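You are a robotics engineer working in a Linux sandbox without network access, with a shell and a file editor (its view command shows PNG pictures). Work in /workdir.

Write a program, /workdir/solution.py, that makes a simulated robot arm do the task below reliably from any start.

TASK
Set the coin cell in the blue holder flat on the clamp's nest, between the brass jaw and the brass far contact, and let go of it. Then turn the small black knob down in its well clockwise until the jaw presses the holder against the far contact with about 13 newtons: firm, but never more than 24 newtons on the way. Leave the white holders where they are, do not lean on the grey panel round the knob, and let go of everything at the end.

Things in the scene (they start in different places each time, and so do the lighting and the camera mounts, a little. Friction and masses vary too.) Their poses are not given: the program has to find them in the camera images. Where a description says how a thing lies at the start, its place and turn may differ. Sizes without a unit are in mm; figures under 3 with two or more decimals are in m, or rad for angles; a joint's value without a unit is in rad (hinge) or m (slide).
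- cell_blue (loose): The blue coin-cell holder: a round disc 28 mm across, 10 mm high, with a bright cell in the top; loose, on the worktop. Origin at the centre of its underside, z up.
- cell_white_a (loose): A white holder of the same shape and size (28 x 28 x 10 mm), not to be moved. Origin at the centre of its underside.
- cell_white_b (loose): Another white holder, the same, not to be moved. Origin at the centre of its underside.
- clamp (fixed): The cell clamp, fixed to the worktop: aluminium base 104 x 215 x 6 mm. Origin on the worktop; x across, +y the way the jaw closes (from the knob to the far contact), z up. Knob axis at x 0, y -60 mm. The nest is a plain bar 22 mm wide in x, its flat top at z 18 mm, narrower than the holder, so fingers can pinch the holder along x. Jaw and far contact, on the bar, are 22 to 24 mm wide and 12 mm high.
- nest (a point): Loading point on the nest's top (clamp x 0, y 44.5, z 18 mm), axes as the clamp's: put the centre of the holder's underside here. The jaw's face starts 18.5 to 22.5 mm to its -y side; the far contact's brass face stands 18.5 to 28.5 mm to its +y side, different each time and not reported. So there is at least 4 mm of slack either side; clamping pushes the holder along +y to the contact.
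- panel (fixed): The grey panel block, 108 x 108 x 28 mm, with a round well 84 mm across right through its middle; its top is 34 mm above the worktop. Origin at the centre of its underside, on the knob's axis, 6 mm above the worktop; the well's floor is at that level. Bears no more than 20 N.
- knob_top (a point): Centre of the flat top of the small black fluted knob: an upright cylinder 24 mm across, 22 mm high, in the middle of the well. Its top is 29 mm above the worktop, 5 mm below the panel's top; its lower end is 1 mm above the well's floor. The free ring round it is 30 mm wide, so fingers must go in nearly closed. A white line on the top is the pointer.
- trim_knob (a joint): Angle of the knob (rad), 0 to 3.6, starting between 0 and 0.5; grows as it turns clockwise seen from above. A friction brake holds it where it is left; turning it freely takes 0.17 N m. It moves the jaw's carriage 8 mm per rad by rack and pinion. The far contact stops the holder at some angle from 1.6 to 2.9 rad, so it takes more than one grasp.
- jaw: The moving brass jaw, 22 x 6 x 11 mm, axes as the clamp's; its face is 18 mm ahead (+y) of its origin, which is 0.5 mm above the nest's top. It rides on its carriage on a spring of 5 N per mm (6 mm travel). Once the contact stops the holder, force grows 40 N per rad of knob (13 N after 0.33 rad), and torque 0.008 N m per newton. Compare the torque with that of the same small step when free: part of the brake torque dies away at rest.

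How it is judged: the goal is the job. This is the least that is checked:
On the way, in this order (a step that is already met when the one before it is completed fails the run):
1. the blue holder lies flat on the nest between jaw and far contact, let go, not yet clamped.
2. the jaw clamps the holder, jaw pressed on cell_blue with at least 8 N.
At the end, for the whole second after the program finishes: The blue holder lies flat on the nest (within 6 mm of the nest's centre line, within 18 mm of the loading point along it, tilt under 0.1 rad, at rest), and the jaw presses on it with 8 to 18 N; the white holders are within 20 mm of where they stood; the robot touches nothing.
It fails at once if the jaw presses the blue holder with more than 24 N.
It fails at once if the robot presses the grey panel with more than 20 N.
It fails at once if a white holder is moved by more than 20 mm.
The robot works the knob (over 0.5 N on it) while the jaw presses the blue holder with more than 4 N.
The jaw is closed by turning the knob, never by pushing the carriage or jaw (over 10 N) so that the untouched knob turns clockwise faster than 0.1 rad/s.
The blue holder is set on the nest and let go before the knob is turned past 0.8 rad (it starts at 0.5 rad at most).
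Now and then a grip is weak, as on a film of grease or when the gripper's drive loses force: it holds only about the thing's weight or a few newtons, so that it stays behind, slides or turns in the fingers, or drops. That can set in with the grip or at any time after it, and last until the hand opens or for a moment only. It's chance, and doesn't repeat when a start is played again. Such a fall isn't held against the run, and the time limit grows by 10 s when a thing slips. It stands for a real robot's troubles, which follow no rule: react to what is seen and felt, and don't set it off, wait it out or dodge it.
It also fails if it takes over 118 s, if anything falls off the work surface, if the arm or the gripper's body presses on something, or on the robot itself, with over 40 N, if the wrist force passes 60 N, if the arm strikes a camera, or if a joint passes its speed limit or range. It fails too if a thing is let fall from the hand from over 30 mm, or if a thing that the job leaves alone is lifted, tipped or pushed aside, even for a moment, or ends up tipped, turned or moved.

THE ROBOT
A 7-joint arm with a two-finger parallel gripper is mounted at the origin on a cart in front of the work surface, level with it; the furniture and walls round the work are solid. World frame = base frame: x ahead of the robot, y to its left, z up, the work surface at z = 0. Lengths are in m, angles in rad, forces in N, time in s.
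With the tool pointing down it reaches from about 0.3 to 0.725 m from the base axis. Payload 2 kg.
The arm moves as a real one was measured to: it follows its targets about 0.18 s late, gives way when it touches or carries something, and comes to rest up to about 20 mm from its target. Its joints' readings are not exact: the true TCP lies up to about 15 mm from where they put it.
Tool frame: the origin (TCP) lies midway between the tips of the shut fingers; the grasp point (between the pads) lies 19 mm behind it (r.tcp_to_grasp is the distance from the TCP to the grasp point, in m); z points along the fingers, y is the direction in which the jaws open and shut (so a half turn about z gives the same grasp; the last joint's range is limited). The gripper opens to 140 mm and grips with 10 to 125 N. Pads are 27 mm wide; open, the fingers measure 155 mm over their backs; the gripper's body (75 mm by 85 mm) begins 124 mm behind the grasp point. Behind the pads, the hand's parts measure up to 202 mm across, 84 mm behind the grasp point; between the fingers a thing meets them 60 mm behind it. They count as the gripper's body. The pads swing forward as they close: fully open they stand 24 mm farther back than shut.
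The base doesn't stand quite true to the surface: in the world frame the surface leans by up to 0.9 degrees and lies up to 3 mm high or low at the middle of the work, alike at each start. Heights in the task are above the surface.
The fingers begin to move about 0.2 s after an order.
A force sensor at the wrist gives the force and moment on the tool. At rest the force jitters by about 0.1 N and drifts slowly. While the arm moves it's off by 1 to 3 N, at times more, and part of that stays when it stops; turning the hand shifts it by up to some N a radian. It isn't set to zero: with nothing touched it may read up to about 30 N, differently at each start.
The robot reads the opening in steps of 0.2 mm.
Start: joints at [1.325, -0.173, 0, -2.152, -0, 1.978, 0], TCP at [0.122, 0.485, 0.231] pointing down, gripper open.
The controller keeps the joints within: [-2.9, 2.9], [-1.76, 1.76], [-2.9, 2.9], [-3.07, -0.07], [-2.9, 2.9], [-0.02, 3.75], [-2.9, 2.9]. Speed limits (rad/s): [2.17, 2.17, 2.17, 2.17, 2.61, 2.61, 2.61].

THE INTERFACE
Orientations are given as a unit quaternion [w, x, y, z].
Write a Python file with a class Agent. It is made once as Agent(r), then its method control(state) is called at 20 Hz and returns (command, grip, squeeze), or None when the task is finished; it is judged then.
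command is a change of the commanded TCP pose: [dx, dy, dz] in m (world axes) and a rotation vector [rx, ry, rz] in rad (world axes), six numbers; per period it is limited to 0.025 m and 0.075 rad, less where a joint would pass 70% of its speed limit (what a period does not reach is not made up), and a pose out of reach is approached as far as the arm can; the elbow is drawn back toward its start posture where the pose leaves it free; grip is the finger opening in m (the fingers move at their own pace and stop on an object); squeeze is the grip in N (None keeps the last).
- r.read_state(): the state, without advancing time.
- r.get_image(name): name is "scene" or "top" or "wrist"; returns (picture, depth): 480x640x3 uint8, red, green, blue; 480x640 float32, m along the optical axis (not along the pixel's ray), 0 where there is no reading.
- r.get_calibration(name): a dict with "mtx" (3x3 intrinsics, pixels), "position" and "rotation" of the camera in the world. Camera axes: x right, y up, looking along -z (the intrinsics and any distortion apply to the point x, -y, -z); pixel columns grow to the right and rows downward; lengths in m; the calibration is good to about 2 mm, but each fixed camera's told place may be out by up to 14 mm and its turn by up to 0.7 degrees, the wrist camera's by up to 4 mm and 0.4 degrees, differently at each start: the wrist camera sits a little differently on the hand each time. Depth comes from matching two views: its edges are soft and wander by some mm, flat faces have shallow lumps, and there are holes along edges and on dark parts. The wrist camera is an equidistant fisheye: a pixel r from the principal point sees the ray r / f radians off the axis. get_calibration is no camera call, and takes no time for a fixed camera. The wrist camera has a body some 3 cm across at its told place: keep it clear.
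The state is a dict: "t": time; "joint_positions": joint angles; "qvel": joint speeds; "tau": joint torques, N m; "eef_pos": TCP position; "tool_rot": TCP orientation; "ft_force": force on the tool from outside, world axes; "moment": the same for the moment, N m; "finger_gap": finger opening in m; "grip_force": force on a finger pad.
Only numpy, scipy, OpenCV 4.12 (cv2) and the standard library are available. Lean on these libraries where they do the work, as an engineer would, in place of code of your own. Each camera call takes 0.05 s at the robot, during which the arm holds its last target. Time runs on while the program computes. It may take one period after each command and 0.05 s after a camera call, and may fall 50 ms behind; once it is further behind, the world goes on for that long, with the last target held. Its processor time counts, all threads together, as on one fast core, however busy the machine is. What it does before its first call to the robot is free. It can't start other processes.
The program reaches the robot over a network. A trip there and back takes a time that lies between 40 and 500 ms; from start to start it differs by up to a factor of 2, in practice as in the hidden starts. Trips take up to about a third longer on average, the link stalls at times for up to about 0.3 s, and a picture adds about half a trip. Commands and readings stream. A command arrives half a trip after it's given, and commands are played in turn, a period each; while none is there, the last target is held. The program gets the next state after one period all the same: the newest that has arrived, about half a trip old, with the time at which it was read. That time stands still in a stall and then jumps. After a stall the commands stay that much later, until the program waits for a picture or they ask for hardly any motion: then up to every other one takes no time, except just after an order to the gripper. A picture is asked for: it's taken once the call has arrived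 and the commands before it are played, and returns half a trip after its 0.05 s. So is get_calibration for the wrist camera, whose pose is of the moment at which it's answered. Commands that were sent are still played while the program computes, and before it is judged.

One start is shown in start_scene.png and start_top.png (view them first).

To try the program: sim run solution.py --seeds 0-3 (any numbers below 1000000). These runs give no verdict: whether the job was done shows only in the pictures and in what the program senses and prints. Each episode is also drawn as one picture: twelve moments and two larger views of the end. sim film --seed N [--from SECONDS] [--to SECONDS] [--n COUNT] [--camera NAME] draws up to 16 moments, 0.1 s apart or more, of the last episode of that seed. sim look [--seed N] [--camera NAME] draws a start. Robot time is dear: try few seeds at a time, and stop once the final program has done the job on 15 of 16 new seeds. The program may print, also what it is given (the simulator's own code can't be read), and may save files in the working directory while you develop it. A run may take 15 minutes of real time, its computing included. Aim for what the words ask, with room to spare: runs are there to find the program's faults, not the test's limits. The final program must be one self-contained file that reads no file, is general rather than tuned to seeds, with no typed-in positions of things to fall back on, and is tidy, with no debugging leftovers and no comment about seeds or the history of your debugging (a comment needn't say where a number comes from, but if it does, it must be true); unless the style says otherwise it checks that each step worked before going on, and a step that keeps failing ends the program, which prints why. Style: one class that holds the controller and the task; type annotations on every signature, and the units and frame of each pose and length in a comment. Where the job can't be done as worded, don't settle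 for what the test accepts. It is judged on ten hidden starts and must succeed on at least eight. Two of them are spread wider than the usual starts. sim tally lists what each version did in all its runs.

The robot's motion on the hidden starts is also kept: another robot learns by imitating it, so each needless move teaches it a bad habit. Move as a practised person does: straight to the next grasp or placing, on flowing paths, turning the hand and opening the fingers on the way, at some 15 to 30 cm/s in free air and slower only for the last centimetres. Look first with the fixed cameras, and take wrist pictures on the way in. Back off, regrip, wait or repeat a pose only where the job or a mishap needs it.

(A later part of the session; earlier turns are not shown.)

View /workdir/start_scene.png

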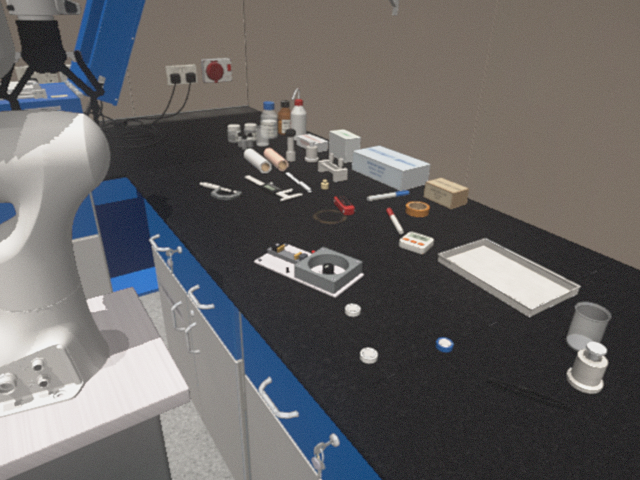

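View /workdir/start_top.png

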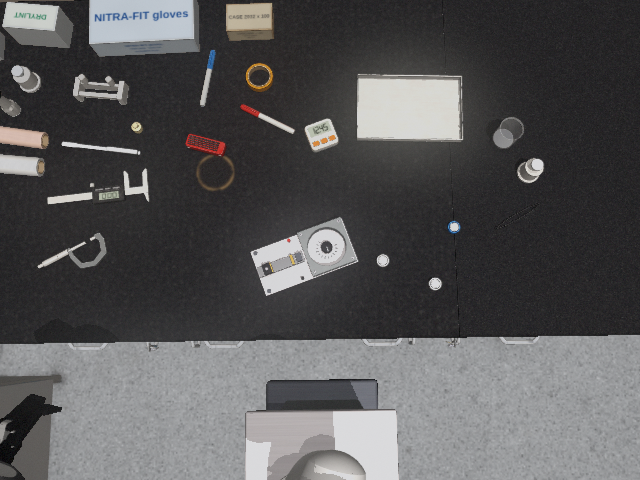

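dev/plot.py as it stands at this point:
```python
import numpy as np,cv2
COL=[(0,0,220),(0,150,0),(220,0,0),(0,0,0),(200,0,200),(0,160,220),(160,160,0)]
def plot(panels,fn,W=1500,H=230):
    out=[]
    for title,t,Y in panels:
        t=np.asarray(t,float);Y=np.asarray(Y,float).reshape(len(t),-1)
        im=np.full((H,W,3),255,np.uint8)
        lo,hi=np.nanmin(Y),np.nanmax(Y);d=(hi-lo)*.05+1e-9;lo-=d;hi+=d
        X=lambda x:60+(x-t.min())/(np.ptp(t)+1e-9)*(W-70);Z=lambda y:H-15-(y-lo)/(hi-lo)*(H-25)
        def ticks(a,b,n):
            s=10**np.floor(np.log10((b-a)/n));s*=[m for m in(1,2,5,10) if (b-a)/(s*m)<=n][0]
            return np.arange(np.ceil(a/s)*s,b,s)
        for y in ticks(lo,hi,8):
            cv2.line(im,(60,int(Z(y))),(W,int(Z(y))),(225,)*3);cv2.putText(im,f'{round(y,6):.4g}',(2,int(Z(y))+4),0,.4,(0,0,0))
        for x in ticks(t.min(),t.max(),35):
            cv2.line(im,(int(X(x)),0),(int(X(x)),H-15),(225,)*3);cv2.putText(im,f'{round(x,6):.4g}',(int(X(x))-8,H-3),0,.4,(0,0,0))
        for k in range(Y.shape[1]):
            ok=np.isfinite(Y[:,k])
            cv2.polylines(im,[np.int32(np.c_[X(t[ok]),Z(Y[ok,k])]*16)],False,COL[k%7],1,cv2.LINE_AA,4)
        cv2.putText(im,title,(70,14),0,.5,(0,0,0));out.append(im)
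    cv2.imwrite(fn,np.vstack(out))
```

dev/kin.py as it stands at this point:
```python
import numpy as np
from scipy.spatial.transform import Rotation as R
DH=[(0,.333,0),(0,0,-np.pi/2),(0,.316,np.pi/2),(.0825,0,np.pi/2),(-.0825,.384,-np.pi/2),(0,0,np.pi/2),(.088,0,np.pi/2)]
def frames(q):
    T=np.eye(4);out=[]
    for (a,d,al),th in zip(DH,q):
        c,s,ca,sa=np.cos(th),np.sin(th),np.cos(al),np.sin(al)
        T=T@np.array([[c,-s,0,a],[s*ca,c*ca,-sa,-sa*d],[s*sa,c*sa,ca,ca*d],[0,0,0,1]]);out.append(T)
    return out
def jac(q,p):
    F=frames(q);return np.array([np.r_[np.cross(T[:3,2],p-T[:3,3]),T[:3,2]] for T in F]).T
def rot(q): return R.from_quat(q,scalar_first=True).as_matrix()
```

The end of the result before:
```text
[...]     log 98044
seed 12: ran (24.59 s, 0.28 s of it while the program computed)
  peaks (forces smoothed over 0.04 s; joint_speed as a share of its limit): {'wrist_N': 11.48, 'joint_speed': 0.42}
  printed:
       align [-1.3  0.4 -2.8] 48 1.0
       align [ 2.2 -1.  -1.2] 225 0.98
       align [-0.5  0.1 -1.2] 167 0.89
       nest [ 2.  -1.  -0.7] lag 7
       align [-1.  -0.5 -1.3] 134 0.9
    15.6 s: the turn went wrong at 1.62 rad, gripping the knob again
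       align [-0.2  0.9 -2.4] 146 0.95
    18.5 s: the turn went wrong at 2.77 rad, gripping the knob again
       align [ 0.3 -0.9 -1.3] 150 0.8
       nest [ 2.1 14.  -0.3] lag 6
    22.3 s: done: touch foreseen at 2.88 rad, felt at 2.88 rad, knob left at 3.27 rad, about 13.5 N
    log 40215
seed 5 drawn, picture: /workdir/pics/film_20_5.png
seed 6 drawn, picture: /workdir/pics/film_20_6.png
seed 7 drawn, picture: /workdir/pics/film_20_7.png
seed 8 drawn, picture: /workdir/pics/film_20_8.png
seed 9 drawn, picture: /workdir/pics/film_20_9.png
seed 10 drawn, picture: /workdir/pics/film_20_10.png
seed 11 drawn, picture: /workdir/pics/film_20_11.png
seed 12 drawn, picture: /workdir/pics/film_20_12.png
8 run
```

```bash
cd /workdir; cat > dev/t8.py <<'E'
import sys,pickle,numpy as np
from plot import plot
from kin import *
pan=[]
for k in sys.argv[1:]:
    L,P=pickle.load(open(f'data/r_{k}.pkl','rb'));T=[l for l in L if '_tighten' in l['tag']]
    t=[l['st']['t'] for l in T];yaw=np.unwrap([np.arctan2(*rot(l['st']['tool_rot'])[1::-1,0]) for l in T])
    pan.append((k+' torque, turn/10, grip/200, gap*5',t,np.c_[[l['tq']-T[0]['tq'] for l in T],(yaw[0]-yaw)/10,[l['st']['grip_force']/200 for l in T],[l['st']['finger_gap']*5 for l in T]]))
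plot(pan,'/tmp/a.png',H=360,W=1800)
E
python3 dev/t8.py 35815 79150 68884 40215
```

View /tmp/a.png

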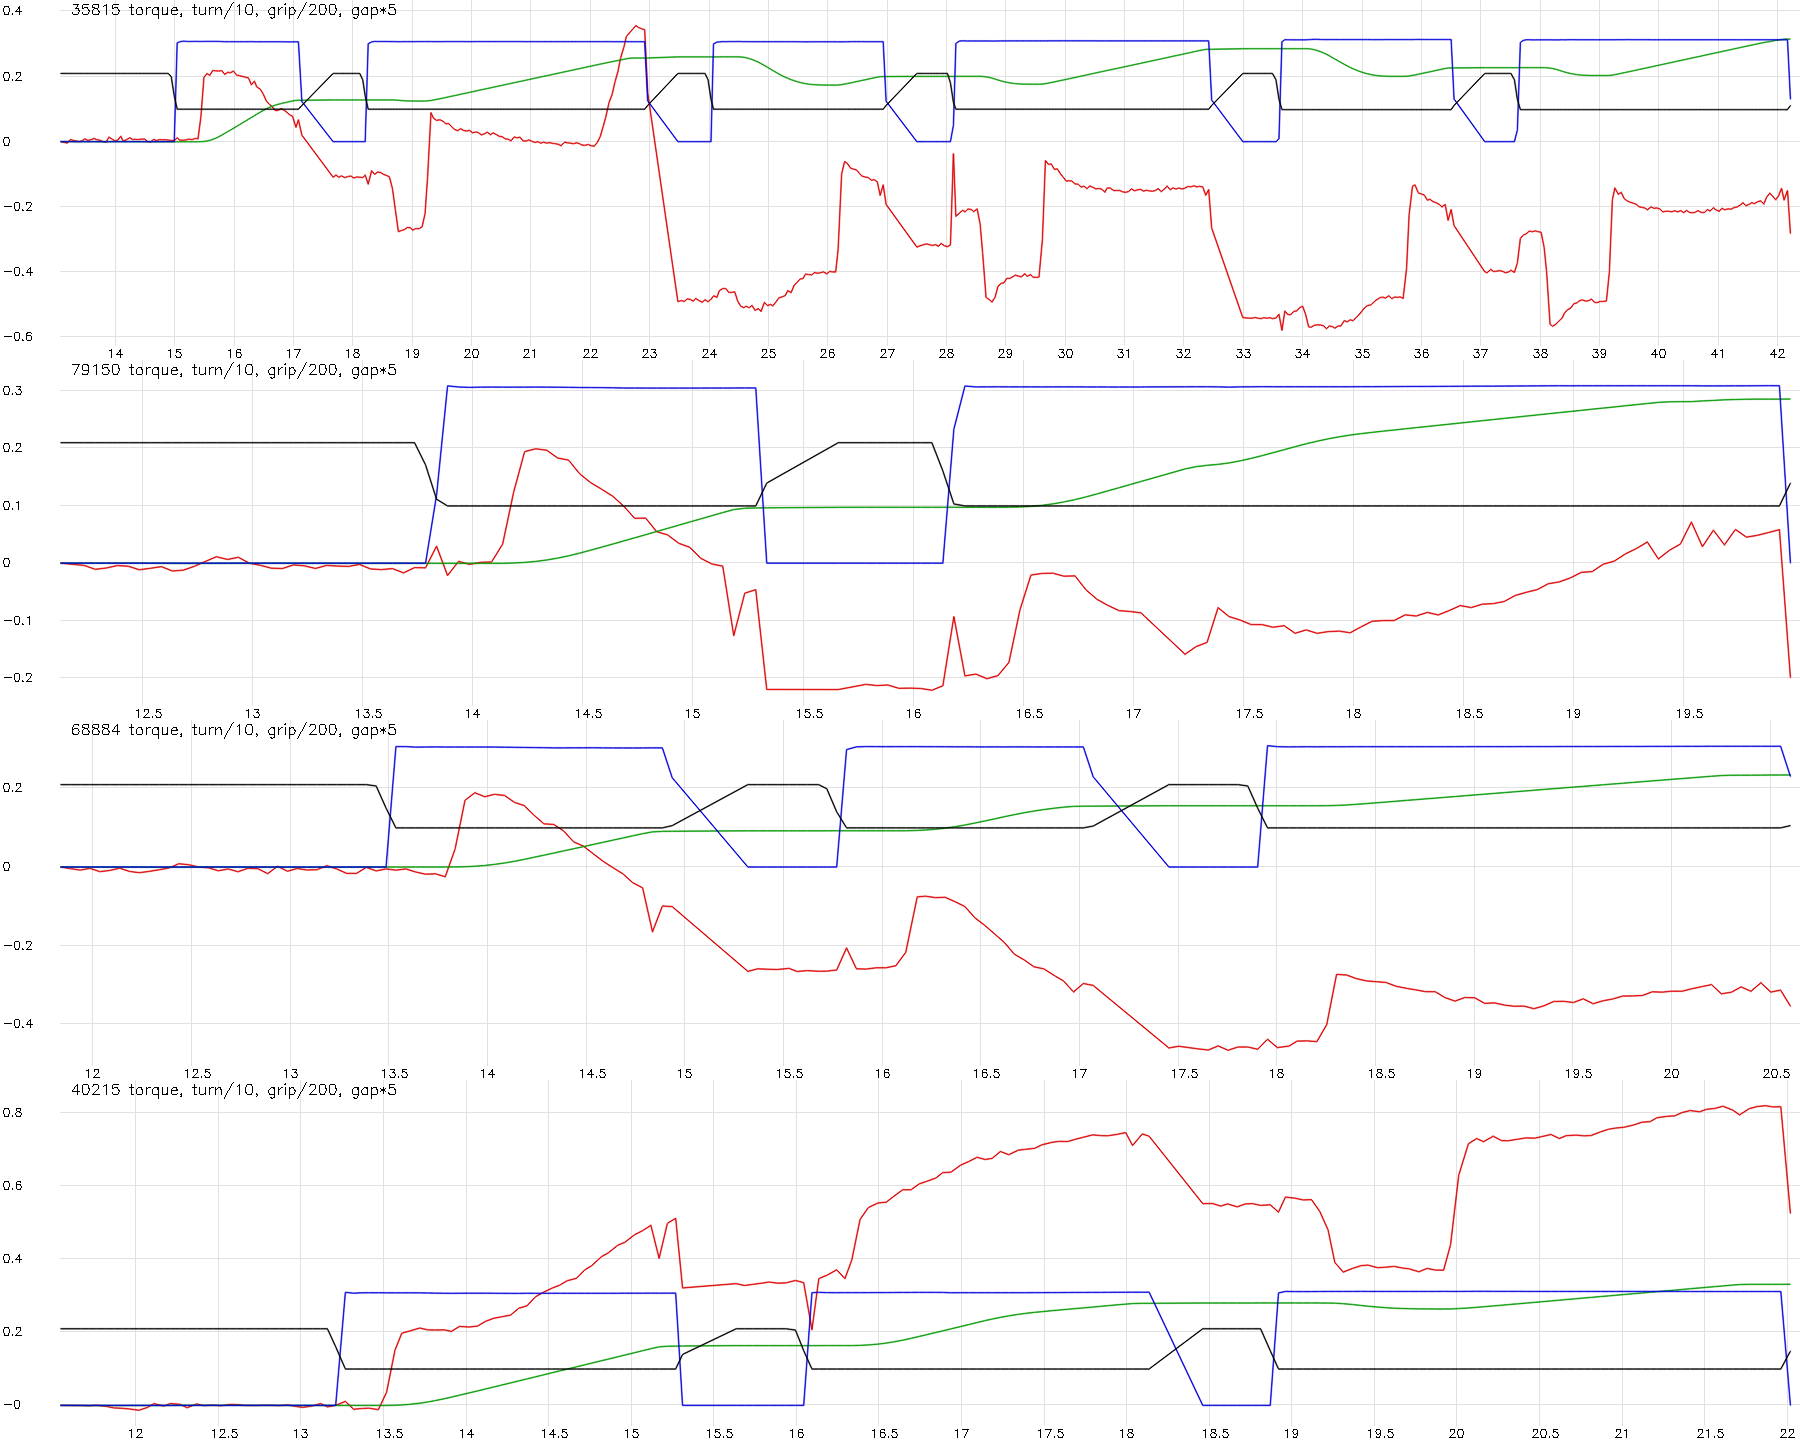

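```bash
cd /workdir; cat > dev/t9.py <<'E'
import sys,pickle,numpy as np
from plot import plot
from kin import *
pan=[]
for k in sys.argv[1:]:
    L,P=pickle.load(open(f'data/r_{k}.pkl','rb'));T=[l for l in L if '_tighten' in l['tag']];g=lambda k:np.array([l['st'][k] for l in T])
    t=g('t');Rm=np.array([rot(q) for q in g('tool_rot')]);yaw=np.unwrap(np.arctan2(Rm[:,1,0],Rm[:,0,0]))
    print(k,g('ft_force')[0],g('moment')[0])
    pan+=[(k+' F world',t,g('ft_force')-g('ft_force')[0]),('M world, turn/10',t,np.c_[g('moment')-g('moment')[0],(yaw[0]-yaw)/10]),('tau7, tilt x,y *10',t,np.c_[g('tau')[:,6],Rm[:,:2,2]*10])]
plot(pan,'/tmp/a.png',H=250,W=1800)
E
python3 dev/t9.py 35815 68884
```

View /tmp/a.png

View /workdir/pics/film_20_5.png

```text
35815 [ 1.08152904 -6.4793738  -1.06708668] [-0.43272795 -0.13217852  0.2475378 ]
68884 [1.67314747 9.09298119 5.46163233] [-0.38577763 -0.09399988  0.26631997]
```

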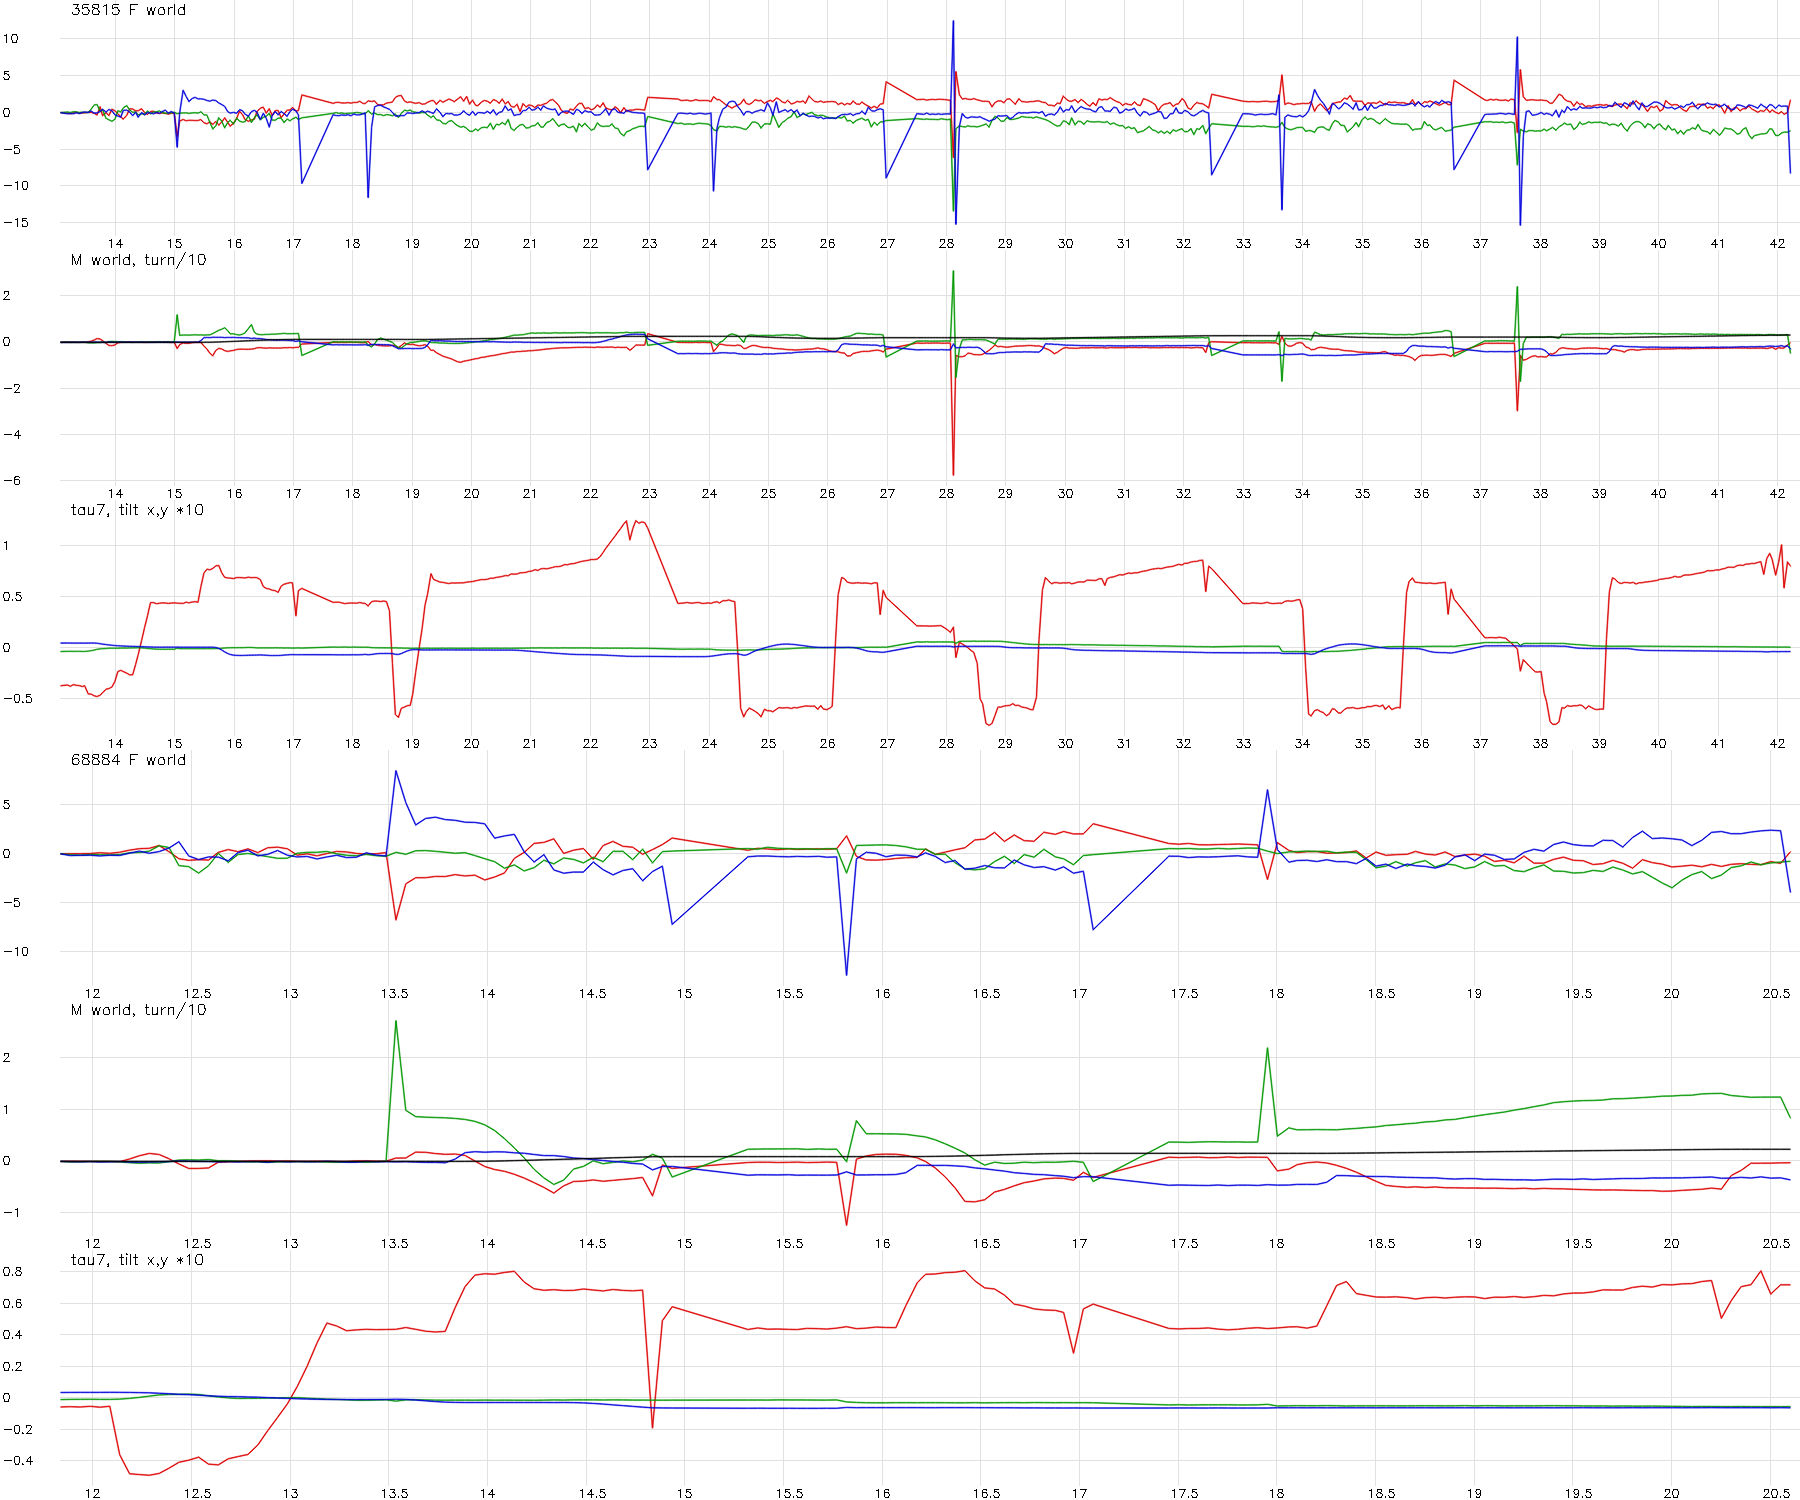

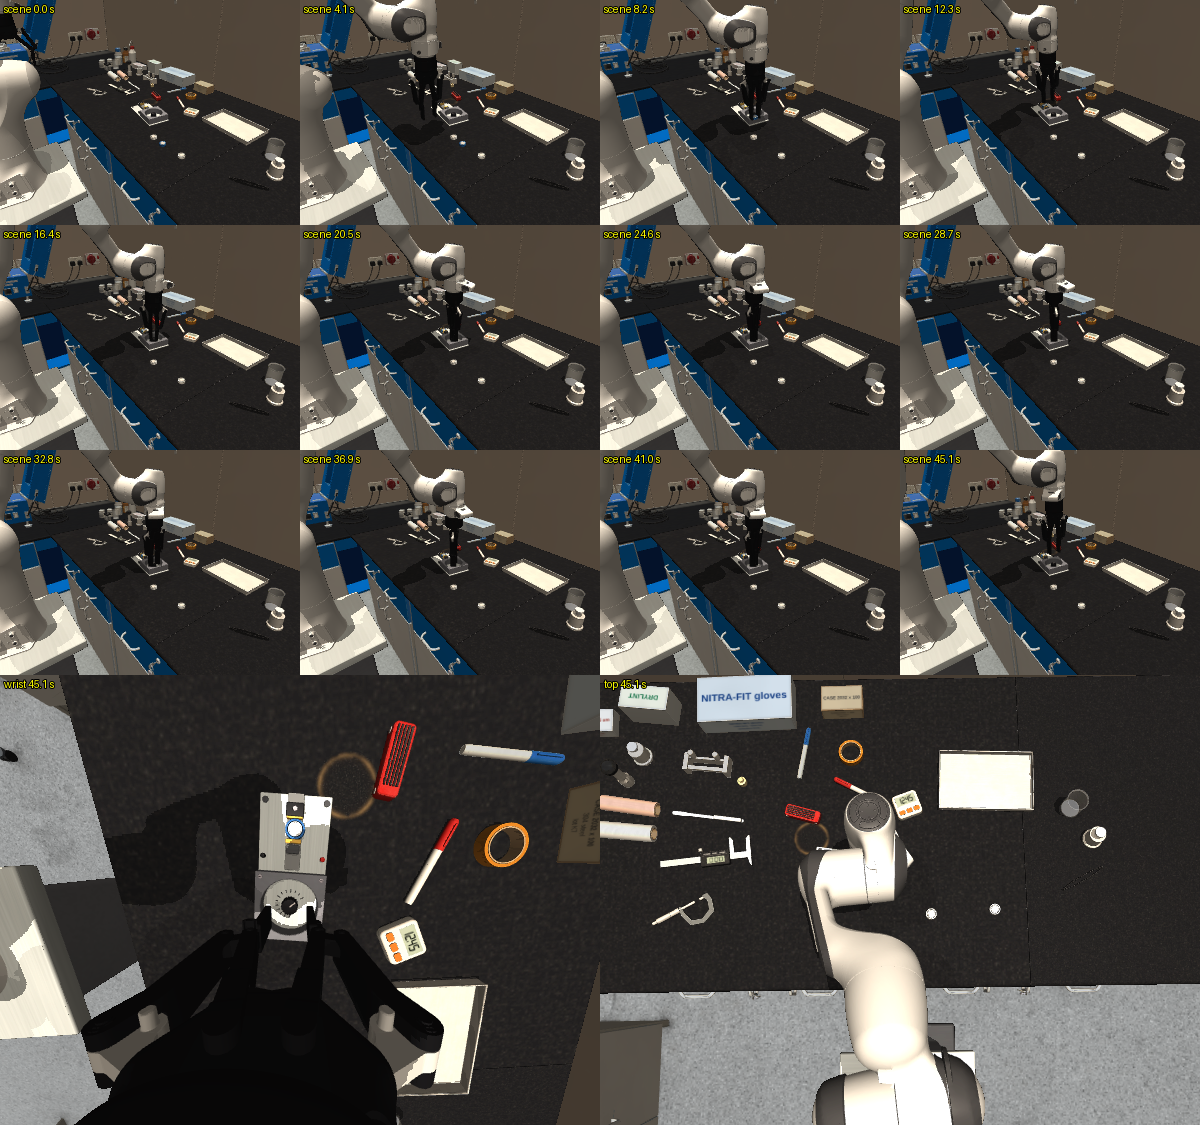

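```bash
cd /workdir; cat > dev/t10.py <<'E'
import sys,pickle,numpy as np,glob
from plot import plot
from kin import *
pan=[];X=[]
for f in sorted(glob.glob('data/r_*')):
    L,P=pickle.load(open(f,'rb'));T=[l for l in L if '_turn' in l['tag'] and 'back' not in l['tag']]
    t=np.array([l['st']['t'] for l in T]);q=np.array([l['st']['joint_positions'][6] for l in T]);v=np.array([l['st']['qvel'][6] for l in T]);tau=np.array([l['st']['tau'][6] for l in T])
    if f[7:-4] in('35815','4971'): continue
    pan.append((f,np.arange(len(t))/20,np.c_[tau.clip(.5,.85),.5+v.clip(0,1.2)/4]))
    m=np.where((q[1:-1]<q[-1]-.5)&(v[1:-1]>.15)&(np.diff(t)[1:]>.03)&(np.diff(t)[1:]<.07)&(np.diff(t)[:-1]>.03)&(np.diff(t)[:-1]<.07))[0]+1
    a=(v[m+1]-v[m-1])/(t[m+1]-t[m-1]);A=np.c_[np.ones(len(m)),v[m],a];x=np.linalg.lstsq(A,tau[m],rcond=None)[0];print(f,x.round(3),np.std(A@x-tau[m]).round(4))
plot(pan,'/tmp/a.png',H=150,W=1500)
E
python3 dev/t10.py
```

View /tmp/a.png

```text
data/r_17593.pkl [0.591 0.086 0.054] 0.0425
data/r_22724.pkl [0.609 0.07  0.045] 0.008
data/r_24672.pkl [0.609 0.072 0.051] 0.0066
data/r_27326.pkl [0.612 0.062 0.051] 0.0064
data/r_40215.pkl [0.592 0.092 0.048] 0.0169
data/r_4971a.pkl [0.609 0.079 0.047] 0.0076
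data/r_62029.pkl [0.608 0.074 0.05 ] 0.0048
data/r_62719.pkl [0.612 0.068 0.05 ] 0.0041
data/r_62794.pkl [0.61  0.076 0.052] 0.0071
data/r_68884.pkl [0.605 0.073 0.047] 0.0095
data/r_79150.pkl [0.633 0.044 0.052] 0.0216
data/r_98044.pkl [0.617 0.058 0.05 ] 0.0052
```

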